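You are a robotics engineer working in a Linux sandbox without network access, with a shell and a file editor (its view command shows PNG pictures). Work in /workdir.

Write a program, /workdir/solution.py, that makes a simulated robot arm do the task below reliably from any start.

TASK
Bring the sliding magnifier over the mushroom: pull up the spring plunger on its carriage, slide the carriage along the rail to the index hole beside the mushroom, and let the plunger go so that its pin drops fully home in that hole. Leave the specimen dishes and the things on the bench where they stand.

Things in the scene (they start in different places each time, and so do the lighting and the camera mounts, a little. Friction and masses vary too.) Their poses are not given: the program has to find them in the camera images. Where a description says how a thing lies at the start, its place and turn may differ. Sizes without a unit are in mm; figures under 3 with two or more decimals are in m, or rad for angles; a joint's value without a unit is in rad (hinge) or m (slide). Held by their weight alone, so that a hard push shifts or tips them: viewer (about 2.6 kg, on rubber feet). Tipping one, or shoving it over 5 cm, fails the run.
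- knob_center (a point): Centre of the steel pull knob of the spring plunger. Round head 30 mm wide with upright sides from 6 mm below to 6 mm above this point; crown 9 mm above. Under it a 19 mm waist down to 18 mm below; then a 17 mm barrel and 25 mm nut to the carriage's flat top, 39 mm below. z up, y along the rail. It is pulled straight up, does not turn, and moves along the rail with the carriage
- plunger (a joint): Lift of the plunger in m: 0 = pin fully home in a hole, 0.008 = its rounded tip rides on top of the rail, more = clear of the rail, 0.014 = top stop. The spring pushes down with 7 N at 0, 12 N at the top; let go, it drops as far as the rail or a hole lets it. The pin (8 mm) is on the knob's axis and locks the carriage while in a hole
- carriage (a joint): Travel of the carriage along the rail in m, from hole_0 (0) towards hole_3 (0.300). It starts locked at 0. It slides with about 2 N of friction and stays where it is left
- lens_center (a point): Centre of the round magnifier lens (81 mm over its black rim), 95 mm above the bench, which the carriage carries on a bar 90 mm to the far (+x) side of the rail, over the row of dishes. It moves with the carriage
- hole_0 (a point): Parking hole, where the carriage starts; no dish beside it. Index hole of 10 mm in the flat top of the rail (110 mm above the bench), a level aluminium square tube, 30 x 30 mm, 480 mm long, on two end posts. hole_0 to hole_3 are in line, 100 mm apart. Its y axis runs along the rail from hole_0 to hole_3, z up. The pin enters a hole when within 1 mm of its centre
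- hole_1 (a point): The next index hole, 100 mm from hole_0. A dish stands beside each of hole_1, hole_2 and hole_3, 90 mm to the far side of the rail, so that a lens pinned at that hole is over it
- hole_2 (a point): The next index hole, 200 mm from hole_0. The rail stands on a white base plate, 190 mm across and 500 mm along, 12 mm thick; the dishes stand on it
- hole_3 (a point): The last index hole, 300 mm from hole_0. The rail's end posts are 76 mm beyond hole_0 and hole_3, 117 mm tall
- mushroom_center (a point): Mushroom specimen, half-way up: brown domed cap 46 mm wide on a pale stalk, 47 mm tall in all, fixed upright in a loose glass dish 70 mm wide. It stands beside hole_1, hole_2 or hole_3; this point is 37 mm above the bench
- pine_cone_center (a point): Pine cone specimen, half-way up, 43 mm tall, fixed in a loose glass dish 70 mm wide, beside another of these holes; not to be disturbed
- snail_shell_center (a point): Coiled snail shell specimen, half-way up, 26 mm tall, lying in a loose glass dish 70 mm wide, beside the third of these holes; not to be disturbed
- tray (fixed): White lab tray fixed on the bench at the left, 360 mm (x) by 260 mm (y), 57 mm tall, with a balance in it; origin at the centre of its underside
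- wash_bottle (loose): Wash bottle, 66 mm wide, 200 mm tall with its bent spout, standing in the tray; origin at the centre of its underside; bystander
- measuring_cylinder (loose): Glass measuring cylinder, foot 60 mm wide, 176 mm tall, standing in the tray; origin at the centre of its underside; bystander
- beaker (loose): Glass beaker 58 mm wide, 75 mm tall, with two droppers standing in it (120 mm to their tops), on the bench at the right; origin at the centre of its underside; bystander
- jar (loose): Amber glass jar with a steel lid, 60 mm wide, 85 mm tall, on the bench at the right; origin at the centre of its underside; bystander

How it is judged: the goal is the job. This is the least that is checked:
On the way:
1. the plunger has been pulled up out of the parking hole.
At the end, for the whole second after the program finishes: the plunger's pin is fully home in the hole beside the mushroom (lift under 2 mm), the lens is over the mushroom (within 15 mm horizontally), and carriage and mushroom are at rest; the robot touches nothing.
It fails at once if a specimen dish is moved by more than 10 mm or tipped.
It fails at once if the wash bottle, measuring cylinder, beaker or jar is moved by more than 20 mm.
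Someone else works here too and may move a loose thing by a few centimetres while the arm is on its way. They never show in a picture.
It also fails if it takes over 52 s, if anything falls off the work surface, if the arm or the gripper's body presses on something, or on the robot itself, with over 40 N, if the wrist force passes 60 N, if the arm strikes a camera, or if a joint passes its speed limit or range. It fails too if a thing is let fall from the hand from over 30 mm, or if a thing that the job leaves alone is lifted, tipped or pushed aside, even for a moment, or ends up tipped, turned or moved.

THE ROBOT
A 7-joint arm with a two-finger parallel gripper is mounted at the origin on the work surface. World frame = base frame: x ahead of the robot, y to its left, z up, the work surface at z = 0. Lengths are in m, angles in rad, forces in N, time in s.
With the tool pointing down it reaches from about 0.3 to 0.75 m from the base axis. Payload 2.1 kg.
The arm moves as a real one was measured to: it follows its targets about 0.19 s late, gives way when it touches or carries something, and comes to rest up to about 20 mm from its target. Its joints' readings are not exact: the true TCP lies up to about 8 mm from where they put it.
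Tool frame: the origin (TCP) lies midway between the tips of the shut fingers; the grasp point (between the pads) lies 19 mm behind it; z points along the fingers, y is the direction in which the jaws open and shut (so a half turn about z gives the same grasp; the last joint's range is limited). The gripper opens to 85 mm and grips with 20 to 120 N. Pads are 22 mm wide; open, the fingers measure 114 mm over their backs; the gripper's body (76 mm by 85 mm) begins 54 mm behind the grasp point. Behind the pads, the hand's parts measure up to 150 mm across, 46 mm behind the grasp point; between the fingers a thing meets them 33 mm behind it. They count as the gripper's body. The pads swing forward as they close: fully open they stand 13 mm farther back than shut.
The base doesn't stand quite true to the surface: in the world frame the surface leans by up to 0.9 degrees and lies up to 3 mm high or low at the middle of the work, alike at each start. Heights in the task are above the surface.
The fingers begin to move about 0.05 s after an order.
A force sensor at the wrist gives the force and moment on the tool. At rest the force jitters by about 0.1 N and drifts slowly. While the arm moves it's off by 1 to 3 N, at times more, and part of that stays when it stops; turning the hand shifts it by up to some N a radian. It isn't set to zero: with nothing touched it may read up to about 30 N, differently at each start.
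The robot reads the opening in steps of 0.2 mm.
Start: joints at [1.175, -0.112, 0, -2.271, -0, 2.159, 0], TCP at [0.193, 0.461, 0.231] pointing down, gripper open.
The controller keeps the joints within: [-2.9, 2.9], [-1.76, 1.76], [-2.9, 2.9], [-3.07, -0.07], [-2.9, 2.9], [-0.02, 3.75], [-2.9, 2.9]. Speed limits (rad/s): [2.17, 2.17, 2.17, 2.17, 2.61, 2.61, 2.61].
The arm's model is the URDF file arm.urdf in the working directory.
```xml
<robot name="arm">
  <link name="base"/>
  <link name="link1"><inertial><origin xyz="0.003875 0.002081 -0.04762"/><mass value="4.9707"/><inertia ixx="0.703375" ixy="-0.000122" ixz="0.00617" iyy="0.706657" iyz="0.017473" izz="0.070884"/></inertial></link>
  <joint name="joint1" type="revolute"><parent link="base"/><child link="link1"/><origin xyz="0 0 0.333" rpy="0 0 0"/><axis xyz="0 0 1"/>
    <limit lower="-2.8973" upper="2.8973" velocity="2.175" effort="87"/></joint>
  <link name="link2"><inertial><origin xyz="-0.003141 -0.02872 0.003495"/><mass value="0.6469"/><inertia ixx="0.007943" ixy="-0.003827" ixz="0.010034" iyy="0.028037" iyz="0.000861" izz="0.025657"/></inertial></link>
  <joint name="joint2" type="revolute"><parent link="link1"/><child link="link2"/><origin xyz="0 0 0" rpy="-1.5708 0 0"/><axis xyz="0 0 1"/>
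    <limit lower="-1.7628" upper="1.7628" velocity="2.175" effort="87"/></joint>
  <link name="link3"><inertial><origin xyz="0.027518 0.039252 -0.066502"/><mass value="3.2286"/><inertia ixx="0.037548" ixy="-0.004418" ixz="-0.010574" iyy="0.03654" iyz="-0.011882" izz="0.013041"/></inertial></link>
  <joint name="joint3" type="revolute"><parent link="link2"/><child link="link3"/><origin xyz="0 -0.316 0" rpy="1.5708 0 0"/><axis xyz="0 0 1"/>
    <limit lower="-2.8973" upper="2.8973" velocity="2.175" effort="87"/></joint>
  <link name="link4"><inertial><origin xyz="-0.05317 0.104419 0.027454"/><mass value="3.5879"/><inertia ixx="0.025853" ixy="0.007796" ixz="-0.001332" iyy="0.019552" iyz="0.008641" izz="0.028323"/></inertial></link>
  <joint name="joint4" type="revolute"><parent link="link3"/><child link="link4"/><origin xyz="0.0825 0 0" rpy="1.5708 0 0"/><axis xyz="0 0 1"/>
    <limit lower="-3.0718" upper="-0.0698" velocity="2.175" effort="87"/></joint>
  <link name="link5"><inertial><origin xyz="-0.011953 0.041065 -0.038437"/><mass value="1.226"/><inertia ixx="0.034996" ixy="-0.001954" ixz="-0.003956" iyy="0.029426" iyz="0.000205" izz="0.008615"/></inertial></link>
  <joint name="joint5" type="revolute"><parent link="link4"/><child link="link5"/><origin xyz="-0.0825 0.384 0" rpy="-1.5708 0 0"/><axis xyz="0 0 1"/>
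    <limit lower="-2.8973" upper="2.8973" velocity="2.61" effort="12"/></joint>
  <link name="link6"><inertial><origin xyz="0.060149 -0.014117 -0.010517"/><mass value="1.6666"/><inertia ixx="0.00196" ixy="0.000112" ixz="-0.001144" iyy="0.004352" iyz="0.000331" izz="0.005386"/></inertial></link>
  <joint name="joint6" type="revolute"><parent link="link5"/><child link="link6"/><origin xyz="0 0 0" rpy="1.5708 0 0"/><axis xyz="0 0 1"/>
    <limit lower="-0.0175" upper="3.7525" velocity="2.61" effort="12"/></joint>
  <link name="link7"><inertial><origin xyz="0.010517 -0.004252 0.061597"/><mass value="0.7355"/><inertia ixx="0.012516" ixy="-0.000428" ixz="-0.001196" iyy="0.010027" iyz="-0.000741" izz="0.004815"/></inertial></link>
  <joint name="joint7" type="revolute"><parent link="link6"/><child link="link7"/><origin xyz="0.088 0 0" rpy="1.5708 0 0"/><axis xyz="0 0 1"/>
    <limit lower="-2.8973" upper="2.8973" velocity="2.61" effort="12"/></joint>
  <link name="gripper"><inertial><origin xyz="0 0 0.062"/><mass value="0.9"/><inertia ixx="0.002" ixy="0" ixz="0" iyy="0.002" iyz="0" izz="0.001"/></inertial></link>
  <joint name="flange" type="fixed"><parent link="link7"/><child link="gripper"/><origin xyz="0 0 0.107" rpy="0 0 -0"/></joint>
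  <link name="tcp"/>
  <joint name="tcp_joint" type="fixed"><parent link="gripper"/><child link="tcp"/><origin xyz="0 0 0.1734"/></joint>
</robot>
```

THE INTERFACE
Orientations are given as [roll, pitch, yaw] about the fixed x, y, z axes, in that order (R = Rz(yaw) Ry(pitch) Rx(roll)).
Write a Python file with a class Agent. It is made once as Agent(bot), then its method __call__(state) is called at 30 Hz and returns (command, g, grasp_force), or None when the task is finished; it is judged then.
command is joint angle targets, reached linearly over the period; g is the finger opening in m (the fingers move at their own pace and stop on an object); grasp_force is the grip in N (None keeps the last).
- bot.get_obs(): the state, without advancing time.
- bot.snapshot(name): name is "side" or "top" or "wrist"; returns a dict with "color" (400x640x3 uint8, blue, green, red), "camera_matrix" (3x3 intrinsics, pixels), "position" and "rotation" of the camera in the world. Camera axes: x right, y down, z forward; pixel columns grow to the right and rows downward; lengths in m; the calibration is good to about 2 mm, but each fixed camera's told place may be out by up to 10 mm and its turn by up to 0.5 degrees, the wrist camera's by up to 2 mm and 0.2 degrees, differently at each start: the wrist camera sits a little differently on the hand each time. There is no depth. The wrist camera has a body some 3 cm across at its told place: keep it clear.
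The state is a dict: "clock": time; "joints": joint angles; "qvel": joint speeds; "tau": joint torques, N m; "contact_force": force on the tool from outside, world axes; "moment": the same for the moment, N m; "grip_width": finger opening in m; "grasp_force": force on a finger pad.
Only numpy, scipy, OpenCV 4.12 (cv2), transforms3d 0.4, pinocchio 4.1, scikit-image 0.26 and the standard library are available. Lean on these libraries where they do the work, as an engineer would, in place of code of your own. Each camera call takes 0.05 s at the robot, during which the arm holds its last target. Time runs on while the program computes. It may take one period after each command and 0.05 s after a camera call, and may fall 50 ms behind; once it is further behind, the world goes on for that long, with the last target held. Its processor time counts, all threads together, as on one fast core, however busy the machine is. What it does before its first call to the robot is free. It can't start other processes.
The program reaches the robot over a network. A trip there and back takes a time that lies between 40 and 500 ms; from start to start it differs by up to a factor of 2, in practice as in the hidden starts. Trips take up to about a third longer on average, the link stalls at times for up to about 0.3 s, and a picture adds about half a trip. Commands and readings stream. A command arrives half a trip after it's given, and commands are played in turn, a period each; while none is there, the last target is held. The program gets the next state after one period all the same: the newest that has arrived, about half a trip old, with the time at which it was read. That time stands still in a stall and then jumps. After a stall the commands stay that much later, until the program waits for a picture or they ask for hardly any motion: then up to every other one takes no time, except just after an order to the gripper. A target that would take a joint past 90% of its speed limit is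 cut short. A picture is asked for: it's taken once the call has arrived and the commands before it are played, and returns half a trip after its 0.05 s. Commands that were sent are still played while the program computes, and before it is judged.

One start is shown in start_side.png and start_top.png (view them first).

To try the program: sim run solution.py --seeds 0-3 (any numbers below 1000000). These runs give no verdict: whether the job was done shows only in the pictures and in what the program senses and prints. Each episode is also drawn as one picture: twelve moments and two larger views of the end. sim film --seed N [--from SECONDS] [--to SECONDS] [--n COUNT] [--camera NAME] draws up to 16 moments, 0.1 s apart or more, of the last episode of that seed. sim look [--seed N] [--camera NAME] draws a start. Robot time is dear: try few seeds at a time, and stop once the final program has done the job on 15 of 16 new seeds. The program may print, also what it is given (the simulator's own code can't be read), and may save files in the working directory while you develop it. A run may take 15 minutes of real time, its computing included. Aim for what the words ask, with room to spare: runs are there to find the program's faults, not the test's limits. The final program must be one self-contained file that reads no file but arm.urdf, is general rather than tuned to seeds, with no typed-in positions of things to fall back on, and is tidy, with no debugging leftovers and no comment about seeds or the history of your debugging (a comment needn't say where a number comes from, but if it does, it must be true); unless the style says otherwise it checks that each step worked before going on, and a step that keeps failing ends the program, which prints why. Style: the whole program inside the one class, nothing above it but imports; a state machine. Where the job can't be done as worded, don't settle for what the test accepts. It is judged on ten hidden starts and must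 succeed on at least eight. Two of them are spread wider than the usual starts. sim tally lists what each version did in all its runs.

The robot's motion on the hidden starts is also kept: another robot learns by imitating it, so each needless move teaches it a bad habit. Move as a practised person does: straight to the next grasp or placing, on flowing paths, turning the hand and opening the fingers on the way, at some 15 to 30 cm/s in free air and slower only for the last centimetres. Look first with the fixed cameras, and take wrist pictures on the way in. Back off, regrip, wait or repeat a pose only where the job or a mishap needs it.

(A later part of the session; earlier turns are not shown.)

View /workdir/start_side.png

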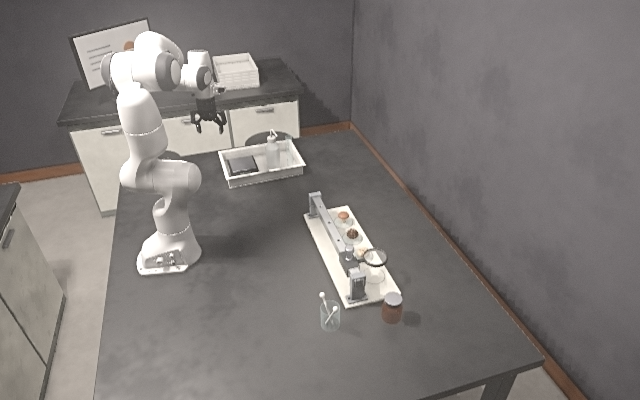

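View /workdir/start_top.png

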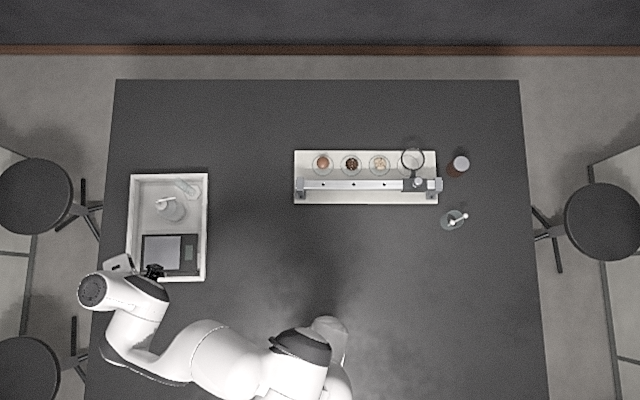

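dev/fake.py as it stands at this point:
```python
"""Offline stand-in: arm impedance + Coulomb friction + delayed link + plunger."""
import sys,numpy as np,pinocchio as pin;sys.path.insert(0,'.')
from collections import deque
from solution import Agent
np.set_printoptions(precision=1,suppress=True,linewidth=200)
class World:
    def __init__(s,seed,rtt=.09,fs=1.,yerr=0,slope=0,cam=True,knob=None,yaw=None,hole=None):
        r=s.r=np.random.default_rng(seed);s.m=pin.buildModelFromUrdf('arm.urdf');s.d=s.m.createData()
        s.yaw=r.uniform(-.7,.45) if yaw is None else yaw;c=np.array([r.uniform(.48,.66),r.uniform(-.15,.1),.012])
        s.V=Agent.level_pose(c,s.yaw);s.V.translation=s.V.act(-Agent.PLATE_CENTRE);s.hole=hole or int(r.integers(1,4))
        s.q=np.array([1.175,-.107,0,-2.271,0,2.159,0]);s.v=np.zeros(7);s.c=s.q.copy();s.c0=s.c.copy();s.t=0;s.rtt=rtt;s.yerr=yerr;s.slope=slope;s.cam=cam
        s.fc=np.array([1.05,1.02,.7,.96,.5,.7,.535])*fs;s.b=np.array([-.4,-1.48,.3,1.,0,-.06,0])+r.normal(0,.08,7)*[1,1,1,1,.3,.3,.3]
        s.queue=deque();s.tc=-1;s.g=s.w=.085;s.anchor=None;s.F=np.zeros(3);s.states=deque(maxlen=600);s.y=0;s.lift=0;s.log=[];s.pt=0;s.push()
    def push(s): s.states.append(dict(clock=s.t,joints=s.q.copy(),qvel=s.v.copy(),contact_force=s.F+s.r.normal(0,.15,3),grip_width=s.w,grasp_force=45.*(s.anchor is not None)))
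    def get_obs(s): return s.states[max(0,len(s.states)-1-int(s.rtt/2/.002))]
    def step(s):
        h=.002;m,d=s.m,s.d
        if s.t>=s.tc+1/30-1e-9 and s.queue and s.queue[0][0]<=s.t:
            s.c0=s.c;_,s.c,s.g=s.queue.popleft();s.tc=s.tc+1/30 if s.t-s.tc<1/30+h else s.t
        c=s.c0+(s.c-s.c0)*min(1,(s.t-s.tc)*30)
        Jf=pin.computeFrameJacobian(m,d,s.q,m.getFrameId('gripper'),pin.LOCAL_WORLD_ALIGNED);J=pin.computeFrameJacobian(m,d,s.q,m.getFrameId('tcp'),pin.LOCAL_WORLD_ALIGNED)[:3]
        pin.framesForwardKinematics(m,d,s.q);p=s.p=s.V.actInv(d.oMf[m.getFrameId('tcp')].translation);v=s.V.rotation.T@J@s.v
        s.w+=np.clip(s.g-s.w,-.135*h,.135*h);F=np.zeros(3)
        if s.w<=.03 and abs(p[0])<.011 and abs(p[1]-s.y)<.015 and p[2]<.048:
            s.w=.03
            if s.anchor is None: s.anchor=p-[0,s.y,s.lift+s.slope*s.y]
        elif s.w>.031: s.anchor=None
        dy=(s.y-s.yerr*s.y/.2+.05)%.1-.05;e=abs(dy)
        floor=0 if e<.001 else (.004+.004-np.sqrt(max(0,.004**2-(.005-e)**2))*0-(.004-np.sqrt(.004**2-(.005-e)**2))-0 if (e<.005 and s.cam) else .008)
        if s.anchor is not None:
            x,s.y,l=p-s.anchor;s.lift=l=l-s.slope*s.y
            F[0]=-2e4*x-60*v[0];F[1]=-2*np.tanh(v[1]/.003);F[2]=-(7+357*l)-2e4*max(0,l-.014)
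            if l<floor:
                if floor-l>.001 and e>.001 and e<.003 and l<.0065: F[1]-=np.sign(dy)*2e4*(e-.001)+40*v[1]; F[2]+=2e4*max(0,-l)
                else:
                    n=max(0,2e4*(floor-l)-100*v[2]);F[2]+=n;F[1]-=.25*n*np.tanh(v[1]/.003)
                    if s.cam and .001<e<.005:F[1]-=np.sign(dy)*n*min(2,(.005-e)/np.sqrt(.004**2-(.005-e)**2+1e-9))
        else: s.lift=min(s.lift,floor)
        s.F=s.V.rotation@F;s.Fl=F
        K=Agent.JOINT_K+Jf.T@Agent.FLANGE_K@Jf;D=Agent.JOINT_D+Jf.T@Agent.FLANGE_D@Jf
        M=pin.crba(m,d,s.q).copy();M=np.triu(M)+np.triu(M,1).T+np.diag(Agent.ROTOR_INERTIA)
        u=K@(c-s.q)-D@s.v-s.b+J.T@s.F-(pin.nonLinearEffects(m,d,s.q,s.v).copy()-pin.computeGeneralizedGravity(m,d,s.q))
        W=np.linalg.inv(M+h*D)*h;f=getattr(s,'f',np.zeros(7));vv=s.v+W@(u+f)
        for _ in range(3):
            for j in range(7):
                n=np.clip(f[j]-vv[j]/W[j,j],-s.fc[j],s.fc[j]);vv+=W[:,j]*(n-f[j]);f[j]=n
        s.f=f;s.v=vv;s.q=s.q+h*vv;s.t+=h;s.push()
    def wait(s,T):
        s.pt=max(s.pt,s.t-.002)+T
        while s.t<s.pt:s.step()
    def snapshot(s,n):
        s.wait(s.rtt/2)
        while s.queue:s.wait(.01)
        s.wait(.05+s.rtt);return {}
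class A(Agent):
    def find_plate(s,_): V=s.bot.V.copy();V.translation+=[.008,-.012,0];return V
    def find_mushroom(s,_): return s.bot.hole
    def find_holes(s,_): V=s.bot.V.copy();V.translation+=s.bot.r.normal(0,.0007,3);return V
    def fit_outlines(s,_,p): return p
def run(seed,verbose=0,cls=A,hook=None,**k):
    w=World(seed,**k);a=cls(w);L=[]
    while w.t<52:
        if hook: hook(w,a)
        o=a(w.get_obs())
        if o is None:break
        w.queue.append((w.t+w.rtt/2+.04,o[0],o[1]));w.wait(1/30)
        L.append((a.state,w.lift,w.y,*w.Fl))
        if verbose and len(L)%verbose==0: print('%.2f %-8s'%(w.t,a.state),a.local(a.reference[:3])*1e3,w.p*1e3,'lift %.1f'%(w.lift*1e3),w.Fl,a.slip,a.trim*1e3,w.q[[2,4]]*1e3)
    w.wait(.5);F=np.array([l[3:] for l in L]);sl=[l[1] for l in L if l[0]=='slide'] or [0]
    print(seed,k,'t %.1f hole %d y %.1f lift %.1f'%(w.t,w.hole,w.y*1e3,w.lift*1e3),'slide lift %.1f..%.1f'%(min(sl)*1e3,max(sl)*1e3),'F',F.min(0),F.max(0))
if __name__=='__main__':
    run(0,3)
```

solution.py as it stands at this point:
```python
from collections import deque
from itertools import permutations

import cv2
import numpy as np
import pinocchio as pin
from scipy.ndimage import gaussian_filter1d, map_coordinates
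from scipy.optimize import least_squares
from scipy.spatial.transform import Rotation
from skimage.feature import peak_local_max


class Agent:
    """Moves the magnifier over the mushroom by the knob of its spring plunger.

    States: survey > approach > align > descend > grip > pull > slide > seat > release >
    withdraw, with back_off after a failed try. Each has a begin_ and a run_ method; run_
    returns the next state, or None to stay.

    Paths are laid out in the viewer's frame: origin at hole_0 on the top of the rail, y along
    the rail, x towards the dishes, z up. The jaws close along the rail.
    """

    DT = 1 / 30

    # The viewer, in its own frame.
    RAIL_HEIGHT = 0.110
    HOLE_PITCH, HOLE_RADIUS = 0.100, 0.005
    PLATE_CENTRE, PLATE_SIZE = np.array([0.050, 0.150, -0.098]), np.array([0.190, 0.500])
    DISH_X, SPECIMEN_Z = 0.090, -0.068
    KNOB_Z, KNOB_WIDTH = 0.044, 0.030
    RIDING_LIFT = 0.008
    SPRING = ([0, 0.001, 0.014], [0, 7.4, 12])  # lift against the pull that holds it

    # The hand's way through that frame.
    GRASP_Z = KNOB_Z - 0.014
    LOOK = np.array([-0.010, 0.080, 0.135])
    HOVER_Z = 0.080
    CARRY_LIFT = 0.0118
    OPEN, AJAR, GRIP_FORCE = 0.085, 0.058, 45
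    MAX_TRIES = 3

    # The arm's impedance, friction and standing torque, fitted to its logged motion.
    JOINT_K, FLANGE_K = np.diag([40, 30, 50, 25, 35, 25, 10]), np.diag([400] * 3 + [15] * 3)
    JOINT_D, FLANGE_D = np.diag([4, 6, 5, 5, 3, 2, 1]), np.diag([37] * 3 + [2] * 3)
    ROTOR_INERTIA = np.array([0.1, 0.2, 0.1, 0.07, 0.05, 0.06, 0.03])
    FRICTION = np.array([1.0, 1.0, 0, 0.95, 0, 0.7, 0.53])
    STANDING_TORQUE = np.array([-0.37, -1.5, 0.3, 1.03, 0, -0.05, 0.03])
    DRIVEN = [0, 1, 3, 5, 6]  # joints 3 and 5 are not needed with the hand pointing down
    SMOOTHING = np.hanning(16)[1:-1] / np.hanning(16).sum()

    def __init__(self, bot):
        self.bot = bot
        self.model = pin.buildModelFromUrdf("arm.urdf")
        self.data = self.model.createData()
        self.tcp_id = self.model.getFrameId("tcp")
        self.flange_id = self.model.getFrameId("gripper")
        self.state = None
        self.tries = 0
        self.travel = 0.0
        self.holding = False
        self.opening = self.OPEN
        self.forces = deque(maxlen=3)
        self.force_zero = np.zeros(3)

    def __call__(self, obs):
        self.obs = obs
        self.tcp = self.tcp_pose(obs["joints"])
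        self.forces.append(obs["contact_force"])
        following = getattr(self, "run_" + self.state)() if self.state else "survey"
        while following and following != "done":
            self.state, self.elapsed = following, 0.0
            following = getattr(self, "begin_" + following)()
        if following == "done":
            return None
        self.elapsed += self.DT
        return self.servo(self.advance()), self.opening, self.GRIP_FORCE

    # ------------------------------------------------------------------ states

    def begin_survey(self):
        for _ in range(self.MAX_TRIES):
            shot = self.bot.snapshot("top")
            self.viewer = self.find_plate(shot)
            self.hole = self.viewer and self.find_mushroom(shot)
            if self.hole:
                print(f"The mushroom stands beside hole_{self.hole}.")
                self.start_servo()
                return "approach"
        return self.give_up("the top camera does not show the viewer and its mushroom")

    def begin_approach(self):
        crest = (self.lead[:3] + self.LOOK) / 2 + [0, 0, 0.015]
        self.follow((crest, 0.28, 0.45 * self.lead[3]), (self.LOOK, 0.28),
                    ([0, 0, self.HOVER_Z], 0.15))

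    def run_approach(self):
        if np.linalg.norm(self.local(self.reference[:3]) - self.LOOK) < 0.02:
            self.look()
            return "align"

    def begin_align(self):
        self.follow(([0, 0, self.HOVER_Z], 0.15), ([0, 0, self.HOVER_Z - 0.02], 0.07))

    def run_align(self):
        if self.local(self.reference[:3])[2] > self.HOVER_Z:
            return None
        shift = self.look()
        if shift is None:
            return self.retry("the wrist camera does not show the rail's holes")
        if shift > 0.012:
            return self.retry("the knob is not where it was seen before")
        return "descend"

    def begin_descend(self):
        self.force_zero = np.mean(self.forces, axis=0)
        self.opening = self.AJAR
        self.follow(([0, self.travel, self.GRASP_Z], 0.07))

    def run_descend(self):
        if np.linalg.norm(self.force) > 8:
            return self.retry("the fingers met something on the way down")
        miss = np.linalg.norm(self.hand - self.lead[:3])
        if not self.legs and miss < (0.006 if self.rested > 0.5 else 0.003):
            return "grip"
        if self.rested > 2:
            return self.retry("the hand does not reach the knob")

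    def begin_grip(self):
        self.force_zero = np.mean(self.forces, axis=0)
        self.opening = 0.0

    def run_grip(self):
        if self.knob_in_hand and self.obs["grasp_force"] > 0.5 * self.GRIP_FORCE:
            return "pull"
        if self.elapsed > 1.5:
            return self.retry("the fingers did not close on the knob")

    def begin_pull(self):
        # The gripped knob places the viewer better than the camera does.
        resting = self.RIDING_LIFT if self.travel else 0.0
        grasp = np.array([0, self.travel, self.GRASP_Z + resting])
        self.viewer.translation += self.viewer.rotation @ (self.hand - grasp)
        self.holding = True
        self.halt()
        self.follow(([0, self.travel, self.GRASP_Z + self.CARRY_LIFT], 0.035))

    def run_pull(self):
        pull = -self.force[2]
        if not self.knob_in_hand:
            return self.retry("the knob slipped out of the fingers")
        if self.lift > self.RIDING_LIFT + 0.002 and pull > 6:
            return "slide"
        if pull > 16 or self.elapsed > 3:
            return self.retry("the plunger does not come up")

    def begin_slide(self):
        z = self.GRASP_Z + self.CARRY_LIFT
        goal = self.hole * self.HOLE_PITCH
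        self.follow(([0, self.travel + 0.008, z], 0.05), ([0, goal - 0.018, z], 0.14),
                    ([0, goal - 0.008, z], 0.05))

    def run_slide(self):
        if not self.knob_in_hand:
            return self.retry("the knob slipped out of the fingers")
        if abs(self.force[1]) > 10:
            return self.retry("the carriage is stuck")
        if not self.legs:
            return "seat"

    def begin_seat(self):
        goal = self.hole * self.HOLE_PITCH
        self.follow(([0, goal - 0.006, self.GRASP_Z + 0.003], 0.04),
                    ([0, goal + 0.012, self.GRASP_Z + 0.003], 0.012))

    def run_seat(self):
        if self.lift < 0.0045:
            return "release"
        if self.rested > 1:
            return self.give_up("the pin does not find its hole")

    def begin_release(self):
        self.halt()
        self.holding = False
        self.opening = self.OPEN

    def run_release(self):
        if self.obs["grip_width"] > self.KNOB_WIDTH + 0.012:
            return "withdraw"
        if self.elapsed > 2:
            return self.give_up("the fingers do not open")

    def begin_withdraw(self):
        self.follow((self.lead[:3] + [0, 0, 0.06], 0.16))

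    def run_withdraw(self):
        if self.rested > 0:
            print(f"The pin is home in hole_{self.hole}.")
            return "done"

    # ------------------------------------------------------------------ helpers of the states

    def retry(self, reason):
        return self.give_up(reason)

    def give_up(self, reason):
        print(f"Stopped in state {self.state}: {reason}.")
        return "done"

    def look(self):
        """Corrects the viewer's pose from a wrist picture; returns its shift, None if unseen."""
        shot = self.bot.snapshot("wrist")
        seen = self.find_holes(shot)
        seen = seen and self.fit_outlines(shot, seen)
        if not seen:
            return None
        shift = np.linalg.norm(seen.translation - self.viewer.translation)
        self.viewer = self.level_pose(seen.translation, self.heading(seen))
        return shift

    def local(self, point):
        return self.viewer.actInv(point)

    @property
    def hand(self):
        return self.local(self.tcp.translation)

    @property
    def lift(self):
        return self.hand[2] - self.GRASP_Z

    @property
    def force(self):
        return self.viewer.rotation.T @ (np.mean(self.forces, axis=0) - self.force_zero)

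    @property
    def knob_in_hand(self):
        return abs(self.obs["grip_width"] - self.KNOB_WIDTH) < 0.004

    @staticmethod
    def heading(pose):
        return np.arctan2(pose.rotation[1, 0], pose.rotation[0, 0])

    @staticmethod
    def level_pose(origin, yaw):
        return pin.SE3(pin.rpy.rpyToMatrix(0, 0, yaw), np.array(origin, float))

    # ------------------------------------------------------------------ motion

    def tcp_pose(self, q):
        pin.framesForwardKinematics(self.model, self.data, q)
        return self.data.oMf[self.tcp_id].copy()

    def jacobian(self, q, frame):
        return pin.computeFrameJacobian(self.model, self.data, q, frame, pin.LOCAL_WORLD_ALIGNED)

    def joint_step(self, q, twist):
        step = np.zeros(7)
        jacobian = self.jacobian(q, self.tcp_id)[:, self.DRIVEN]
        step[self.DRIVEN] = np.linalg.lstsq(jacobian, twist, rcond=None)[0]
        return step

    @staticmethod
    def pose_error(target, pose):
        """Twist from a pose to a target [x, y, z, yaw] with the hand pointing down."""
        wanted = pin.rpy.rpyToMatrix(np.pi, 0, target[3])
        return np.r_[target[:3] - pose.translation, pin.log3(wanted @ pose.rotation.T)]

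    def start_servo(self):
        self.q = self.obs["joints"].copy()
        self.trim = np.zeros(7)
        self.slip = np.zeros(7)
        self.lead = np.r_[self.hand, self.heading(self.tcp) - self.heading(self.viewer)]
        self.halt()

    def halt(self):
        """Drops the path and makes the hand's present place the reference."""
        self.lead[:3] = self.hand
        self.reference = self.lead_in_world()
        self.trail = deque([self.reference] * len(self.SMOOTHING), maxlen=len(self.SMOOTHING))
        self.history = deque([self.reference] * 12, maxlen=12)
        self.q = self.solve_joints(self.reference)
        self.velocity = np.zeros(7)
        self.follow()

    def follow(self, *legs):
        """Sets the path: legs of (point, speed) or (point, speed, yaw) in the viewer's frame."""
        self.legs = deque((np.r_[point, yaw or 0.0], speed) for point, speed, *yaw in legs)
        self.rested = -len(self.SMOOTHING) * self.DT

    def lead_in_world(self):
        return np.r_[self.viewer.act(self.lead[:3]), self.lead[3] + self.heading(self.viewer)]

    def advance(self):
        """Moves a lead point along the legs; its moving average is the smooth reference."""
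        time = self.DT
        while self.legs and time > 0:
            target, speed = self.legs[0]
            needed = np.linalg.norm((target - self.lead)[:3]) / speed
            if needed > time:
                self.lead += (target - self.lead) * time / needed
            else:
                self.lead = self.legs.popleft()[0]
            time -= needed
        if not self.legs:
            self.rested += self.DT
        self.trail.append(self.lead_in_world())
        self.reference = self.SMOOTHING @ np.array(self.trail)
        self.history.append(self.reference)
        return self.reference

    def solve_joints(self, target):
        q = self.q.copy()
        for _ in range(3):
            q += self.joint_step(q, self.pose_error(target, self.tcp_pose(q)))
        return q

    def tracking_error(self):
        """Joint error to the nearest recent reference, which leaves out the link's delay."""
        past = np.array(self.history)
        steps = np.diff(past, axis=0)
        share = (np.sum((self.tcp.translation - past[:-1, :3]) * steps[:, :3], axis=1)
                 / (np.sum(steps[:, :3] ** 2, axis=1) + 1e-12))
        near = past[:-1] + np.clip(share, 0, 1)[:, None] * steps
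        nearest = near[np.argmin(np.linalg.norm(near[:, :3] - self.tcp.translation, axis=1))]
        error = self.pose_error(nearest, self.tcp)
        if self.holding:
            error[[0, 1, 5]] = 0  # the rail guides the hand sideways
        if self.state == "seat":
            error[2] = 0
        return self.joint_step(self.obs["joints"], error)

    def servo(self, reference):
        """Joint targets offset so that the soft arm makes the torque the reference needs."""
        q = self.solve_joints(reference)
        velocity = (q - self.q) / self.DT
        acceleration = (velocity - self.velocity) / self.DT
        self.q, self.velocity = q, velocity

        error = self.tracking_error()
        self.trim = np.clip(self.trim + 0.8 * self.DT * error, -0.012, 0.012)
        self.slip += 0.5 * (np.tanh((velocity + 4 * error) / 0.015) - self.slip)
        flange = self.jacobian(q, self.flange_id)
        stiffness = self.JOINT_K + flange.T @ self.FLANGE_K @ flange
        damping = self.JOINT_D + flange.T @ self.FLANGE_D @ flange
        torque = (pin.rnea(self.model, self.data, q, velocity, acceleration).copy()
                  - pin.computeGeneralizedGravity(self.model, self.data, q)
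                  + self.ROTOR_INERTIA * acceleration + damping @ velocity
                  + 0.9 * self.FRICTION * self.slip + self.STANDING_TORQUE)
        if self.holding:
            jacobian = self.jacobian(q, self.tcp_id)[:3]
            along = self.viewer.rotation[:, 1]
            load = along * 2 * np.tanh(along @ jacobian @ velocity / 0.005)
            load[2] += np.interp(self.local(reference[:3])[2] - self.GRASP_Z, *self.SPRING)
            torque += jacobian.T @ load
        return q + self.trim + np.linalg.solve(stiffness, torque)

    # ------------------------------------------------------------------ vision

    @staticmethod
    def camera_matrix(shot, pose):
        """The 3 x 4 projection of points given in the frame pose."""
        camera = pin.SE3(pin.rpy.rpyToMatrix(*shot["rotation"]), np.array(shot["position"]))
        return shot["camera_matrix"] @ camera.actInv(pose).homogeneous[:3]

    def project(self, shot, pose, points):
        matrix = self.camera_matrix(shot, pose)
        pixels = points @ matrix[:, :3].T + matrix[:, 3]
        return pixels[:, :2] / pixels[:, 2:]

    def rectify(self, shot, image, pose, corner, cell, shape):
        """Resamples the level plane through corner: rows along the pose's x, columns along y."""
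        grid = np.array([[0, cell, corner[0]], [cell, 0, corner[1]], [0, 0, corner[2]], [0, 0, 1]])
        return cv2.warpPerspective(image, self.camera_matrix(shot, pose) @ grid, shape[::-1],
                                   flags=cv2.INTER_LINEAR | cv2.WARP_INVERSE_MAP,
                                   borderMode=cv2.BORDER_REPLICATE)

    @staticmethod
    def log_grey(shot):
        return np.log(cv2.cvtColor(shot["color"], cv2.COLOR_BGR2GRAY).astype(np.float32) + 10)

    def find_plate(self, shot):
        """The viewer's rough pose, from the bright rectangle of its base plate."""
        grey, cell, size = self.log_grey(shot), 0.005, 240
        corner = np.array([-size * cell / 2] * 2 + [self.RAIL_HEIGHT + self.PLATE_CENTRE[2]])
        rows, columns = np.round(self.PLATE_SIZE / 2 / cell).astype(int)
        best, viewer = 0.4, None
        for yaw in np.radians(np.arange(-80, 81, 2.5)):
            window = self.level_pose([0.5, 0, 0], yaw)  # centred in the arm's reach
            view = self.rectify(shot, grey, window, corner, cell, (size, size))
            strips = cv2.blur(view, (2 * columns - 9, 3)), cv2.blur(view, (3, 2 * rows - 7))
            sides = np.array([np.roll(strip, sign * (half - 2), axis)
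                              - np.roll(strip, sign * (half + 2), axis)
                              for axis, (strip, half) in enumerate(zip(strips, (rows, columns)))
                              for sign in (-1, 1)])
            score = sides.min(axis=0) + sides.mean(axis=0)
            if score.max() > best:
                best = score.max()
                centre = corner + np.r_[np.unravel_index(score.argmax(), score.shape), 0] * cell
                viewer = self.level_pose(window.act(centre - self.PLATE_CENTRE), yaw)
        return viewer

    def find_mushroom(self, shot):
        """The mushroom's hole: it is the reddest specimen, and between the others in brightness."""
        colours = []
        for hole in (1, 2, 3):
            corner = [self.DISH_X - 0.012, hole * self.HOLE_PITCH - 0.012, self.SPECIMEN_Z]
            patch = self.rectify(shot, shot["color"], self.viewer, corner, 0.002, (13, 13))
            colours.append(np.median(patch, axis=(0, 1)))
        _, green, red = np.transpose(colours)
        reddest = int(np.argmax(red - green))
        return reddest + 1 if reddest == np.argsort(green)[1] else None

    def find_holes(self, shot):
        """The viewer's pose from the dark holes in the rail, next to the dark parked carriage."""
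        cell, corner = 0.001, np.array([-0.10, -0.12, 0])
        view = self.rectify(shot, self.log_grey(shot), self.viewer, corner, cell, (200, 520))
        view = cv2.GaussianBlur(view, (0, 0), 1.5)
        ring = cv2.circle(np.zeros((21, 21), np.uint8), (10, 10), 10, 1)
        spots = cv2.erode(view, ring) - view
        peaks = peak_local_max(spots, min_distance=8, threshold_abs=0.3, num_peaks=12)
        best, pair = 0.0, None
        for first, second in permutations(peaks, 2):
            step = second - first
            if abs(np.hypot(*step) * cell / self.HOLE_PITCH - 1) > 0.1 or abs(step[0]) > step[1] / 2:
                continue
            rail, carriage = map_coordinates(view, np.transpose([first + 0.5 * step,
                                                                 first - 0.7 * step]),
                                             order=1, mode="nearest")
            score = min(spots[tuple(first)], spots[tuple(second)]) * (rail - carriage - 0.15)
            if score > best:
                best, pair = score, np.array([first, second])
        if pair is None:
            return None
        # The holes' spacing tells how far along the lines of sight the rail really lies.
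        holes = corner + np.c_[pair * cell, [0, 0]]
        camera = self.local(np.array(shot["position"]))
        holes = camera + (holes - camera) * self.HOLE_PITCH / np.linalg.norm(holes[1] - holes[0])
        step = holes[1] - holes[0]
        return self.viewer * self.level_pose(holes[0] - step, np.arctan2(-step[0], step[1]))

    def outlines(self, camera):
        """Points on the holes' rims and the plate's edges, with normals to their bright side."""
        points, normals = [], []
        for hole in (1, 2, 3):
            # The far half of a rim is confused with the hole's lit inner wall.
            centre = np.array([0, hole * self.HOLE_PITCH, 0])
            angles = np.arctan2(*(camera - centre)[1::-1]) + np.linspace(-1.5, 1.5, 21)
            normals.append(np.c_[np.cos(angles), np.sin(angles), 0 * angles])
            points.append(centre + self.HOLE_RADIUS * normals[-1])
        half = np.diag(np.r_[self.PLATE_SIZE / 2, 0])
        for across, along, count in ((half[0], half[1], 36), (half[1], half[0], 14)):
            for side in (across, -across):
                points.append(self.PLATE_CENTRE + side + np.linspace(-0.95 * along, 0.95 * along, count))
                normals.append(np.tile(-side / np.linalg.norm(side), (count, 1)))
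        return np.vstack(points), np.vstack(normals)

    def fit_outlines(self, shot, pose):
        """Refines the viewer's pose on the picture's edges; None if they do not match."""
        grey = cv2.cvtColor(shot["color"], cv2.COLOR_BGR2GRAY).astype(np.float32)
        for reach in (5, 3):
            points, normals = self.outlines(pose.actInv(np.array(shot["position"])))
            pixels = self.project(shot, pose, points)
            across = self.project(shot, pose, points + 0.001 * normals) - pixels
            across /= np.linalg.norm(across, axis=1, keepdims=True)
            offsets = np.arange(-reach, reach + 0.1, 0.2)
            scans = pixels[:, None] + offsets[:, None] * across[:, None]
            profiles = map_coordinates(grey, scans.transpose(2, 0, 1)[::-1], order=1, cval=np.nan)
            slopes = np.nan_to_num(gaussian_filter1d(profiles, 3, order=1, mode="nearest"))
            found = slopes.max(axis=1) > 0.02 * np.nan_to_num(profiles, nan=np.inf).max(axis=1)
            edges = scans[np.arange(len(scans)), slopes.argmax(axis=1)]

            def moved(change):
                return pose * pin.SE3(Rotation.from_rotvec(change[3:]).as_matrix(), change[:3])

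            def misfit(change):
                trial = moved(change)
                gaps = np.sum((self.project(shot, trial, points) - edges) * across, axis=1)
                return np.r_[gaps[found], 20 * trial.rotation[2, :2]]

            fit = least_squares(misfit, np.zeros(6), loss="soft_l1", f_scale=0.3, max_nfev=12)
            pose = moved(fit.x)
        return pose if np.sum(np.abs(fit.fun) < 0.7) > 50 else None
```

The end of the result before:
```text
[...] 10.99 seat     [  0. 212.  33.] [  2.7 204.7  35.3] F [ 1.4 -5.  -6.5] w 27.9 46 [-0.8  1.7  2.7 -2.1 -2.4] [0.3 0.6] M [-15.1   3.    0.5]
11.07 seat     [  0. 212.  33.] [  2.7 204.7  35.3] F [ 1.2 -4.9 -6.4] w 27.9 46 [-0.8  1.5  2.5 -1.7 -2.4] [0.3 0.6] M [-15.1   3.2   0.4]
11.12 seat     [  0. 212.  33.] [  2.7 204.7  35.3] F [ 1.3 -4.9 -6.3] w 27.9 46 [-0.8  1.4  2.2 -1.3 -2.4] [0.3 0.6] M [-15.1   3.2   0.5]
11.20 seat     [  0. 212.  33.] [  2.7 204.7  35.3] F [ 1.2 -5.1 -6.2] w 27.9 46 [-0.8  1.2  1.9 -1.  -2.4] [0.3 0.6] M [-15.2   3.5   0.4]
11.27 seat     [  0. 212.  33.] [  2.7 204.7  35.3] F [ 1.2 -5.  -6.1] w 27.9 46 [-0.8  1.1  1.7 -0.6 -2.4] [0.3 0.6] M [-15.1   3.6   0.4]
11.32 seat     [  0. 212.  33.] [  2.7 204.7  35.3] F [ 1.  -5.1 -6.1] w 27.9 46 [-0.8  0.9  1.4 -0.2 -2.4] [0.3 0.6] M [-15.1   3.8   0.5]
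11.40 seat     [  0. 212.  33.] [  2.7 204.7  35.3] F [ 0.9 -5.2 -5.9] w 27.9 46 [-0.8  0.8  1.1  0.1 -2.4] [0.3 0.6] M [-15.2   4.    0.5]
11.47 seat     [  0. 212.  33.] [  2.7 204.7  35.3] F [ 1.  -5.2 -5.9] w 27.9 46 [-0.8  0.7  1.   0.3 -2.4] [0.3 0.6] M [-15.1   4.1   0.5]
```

```bash
cd /workdir; python - <<'E'
s=open('solution.py').read()
a=s.index("    def begin_survey");b=s.index("    def local(self")
s=s[:a]+'''    def begin_survey(self):
        for _ in range(self.MAX_TRIES):
            shot = self.bot.snapshot("top")
            self.viewer = self.find_plate(shot)
            self.hole = self.viewer and self.find_mushroom(shot)
            if self.hole:
                print(f"The mushroom stands beside hole_{self.hole}.")
                self.goal = self.hole * self.HOLE_PITCH
                self.start_servo()
                return "approach"
        print("Giving up: the top camera does not show the viewer and its mushroom.")
        return "done"

    def begin_approach(self):
        crest = (self.lead[:3] + self.LOOK) / 2 + [0, 0, 0.015]
        self.follow((crest, 0.28, 0.45 * self.lead[3]), (self.LOOK, 0.28),
                    ([0, 0, self.HOVER_Z], 0.15))

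    def run_approach(self):
        if np.linalg.norm(self.local(self.reference[:3]) - self.LOOK) < 0.025:
            self.sighted = self.look() is not None
            return "align"

    def begin_align(self):
        self.follow(([0, 0, self.HOVER_Z], 0.13), ([0, 0, self.HOVER_Z - 0.02], 0.07))

    def run_align(self):
        if self.local(self.reference[:3])[2] > self.HOVER_Z + 0.004:
            return None
        shift = self.look()
        if shift is None and not (self.sighted and self.tries):
            return self.retry("the wrist camera does not show the rail's holes")
        if shift and shift > 0.02:
            return self.retry("the knob is not where it was seen before")
        return "descend"

    def begin_descend(self):
        self.force_zero = np.mean(self.forces, axis=0)
        self.opening = self.AJAR
        self.follow((self.grasp_point, 0.07))

    def run_descend(self):
        if np.linalg.norm(self.force) > 8:
            return self.retry("the fingers met something on the way down")
        miss = np.linalg.norm(self.hand - self.grasp_point)
        if miss < (0.008 if self.rested > -0.1 else 0.004):
            return "grip"
        if self.rested > 2:
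            return self.retry("the hand does not reach the knob")

    def begin_grip(self):
        self.opening = 0.0

    def run_grip(self):
        if self.obs["grip_width"] > self.KNOB_WIDTH + 0.018:
            self.force_zero = np.mean(self.forces, axis=0)
        if self.knob_in_hand and self.obs["grasp_force"] > 0.5 * self.GRIP_FORCE:
            return "pull"
        if self.elapsed > 1.5:
            return self.retry("the fingers did not close on the knob")

    def begin_pull(self):
        # The gripped knob places the viewer better than the camera does.
        self.viewer.translation += self.viewer.rotation @ (self.hand - self.grasp_point)
        self.holding = True
        self.halt()
        self.follow(([0, self.travel, self.GRASP_Z + self.CARRY_LIFT], 0.05))

    def run_pull(self):
        if not self.knob_in_hand:
            return self.retry("the knob slipped out of the fingers")
        if self.lift > self.RIDING_LIFT + 0.0005 and self.pull > 6:
            return "slide"
        if self.pull > 16 or self.elapsed > 3:
            return self.retry("the plunger does not come up")

    def begin_slide(self):
        z = self.GRASP_Z + self.CARRY_LIFT
        stops = np.array([self.travel + 0.006, self.goal - 0.015, self.goal - 0.004])
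        stops = np.minimum(np.maximum(stops, self.travel), stops[-1])
        self.follow(*[([0, y, z], speed) for y, speed in zip(stops, (0.05, 0.15, 0.05))])

    def run_slide(self):
        if not self.knob_in_hand:
            return self.retry("the knob slipped out of the fingers")
        if abs(self.force[1]) > 10:
            return self.retry("the carriage is stuck")
        if not self.legs:
            self.touch_lift = None
            return "feel"

    def begin_feel(self):
        """Eases the pin down just short of the hole and carries on until it drops."""
        self.carried_pull = self.pull
        z = self.GRASP_Z + 0.003
        self.follow(([0, self.goal - 0.001, z], 0.04), ([0, self.goal + 0.018, z], 0.015),
                    ([0, self.goal - 0.020, z], 0.015))

    def run_feel(self):
        if self.touch_lift is None and self.pull < self.carried_pull - 4:
            self.touch_lift = self.lift
        if self.lift < (0.0045 if self.touch_lift is None else self.touch_lift - 0.002):
            return "seat"
        if not self.knob_in_hand:
            return self.retry("the knob slipped out of the fingers")
        if abs(self.force[1]) > 10 or self.rested > 0.5:
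            return "seat"

    def begin_seat(self):
        """Stops pushing sideways and gives way to the spring."""
        self.halt()
        self.follow(([*self.lead[:2], self.GRASP_Z - 0.003], 0.06))

    def run_seat(self):
        sunk = self.lift < max(0.003, (self.touch_lift or 0) - 0.006)
        if sunk and self.pull < 3 and abs(self.hand[1] - self.goal) < 0.02:
            self.trouble = None
            return "release"
        if self.rested > 1:
            return self.retry("the pin did not drop into its hole")

    def begin_release(self):
        if self.holding:
            self.travel = self.hand[1] if self.hand[1] > 0.006 else 0.0
        self.holding = False
        self.opening = self.OPEN
        self.halt()

    def run_release(self):
        if self.obs["grip_width"] > self.KNOB_WIDTH + 0.004:
            return "withdraw"
        if self.elapsed > 2:
            print("Giving up: the fingers do not open.")
            return "done"

    def begin_withdraw(self):
        self.follow(([*self.lead[:2], max(self.lead[2], self.HOVER_Z + 0.015)], 0.16))

    def run_withdraw(self):
        if self.rested < 0 or (self.hand[2] < self.HOVER_Z and self.rested < 2):
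            return None
        if self.trouble is None:
            print(f"The pin is home in hole_{self.hole} and the hand is clear.")
            return "done"
        if self.tries >= self.MAX_TRIES:
            print(f"Giving up: {self.trouble}.")
            return "done"
        return "descend" if self.travel else "approach"

    # ------------------------------------------------------------------ helpers of the states

    def retry(self, reason):
        self.tries += 1
        self.trouble = reason
        print(f"Try {self.tries} failed in state {self.state}: {reason}.")
        return "release"

    def look(self):
        """Corrects the viewer's pose from a wrist picture; returns its shift, None if unseen."""
        shot = self.bot.snapshot("wrist")
        for _ in range(3):  # the hand has coasted on along the path meanwhile
            self.servo(self.advance())
        seen = self.find_holes(shot)
        seen = seen and self.fit_outlines(shot, seen)
        if not seen:
            return None
        shift = np.linalg.norm(seen.translation - self.viewer.translation)
        self.viewer = self.level_pose(seen.translation, self.heading(seen))
        return shift

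    @property
    def grasp_point(self):
        """Where the hand takes the knob, which stands higher when the pin is between holes."""
        off_hole = abs(self.travel - self.HOLE_PITCH * round(self.travel / self.HOLE_PITCH))
        return np.array([0, self.travel, self.GRASP_Z + self.RIDING_LIFT * (off_hole > 0.005)])

    @property
    def pull(self):
        return -self.force[2]

'''+s[b:]
s=s.replace("return abs(self.obs[\"grip_width\"] - self.KNOB_WIDTH) < 0.004","return -0.006 < self.obs[\"grip_width\"] - self.KNOB_WIDTH < 0.002")
s=s.replace('if self.state == "seat":\n            error[2] = 0','if self.state == "feel":\n            error[2] = 0  # and the pin rests on it')
s=s.replace("np.tanh((velocity + 4 * error) / 0.015)","np.tanh((velocity + 5 * error) / 0.010)")
s=s.replace("""            load = along * 2 * np.tanh(along @ jacobian @ velocity / 0.005)
            load[2] += np.interp(self.local(reference[:3])[2] - self.GRASP_Z, *self.SPRING)
""","""            lift = self.local(reference[:3])[2] - self.GRASP_Z
            load = along * np.interp(lift, *self.DRAG) * np.tanh(along @ jacobian @ velocity / 0.005)
            load[2] += np.interp(lift, *self.SPRING)
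""")
s=s.replace("""that holds it
""","""that holds it
    DRAG = ([0.004, 0.009], [4.5, 2.2])  # lift against the push that slides the carriage
""")
s=s.replace("        self.tries = 0\n","        self.tries = 0\n        self.trouble = None\n")
open('solution.py','w').write(s)
f=open('dev/fake.py').read()
f=f.replace("F[1]-=.25*n*","F[1]-=.55*n*").replace("s.fc=np.array","s.fc=np.array")
f=f[:f.index("if __name__")]+'''if __name__=='__main__':
    from multiprocessing import Pool
    J=[(0,{}),(1,dict(yerr=.003,slope=.007)),(2,dict(yerr=-.003,slope=-.007)),(3,dict(yerr=.006,fs=1.15)),(4,dict(fs=.8)),(5,dict(rtt=.25,yerr=.003)),(6,dict(yerr=-.007,hole=2)),(7,dict(rtt=.45,yerr=.003))]
    def job(j): run(j[0],**j[1])
    import multiprocessing as mp
    with mp.get_context('fork').Pool(4) as p:p.map(job,J,1)
'''
open('dev/fake.py','w').write(f)
E
OMP_NUM_THREADS=1 python dev/fake.py | grep -v "stands beside"
```

```text
The pin is home in hole_1 and the hand is clear.
0 {} t 9.3 hole 1 y 100.8 lift -0.5 slide lift 11.2..12.1 F [ -6.7 -26.1 -11.3] [ 1.9 10.3 15.6]
The pin is home in hole_3 and the hand is clear.
4 {'fs': 0.8} t 9.9 hole 3 y 301.0 lift -0.4 slide lift 11.1..13.0 F [ -6.3 -11.8 -11.6] [ 2.2  0.7 15.9]
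The pin is home in hole_2 and the hand is clear.
2 {'yerr': -0.003, 'slope': -0.007} t 9.1 hole 2 y 198.1 lift -0.4 slide lift 11.4..12.4 F [ -7.7 -15.7 -11.4] [ 2.9  1.  18.4]
The pin is home in hole_2 and the hand is clear.
5 {'rtt': 0.25, 'yerr': 0.003} t 13.5 hole 2 y 202.0 lift -0.4 slide lift 11.1..11.8 F [ -7.   -9.8 -11.2] [ 3.3  5.9 15.1]
The pin is home in hole_3 and the hand is clear.
3 {'yerr': 0.006, 'fs': 1.15} t 10.3 hole 3 y 310.3 lift -0.5 slide lift 10.6..12.6 F [ -4.   -7.4 -11.5] [ 2.8  3.9 14.5]
The pin is home in hole_3 and the hand is clear.
7 {'rtt': 0.45, 'yerr': 0.003} t 14.8 hole 3 y 305.6 lift -0.4 slide lift 9.9..12.2 F [ -6.6 -15.9 -11.4] [ 3.3  1.1 17. ]
The pin is home in hole_3 and the hand is clear.
1 {'yerr': 0.003, 'slope': 0.007} t 11.0 hole 3 y 305.6 lift -0.5 slide lift 10.3..12.0 F [ -5.6 -13.  -11.3] [ 3.2  0.5 12.2]
Try 1 failed in state seat: the pin did not drop into its hole.
The pin is home in hole_2 and the hand is clear.
6 {'yerr': -0.007, 'hole': 2} t 23.8 hole 2 y 192.2 lift -0.5 slide lift 7.9..12.0 F [-10.4 -19.5 -11.3] [ 3.8 21.8 28.8]
```

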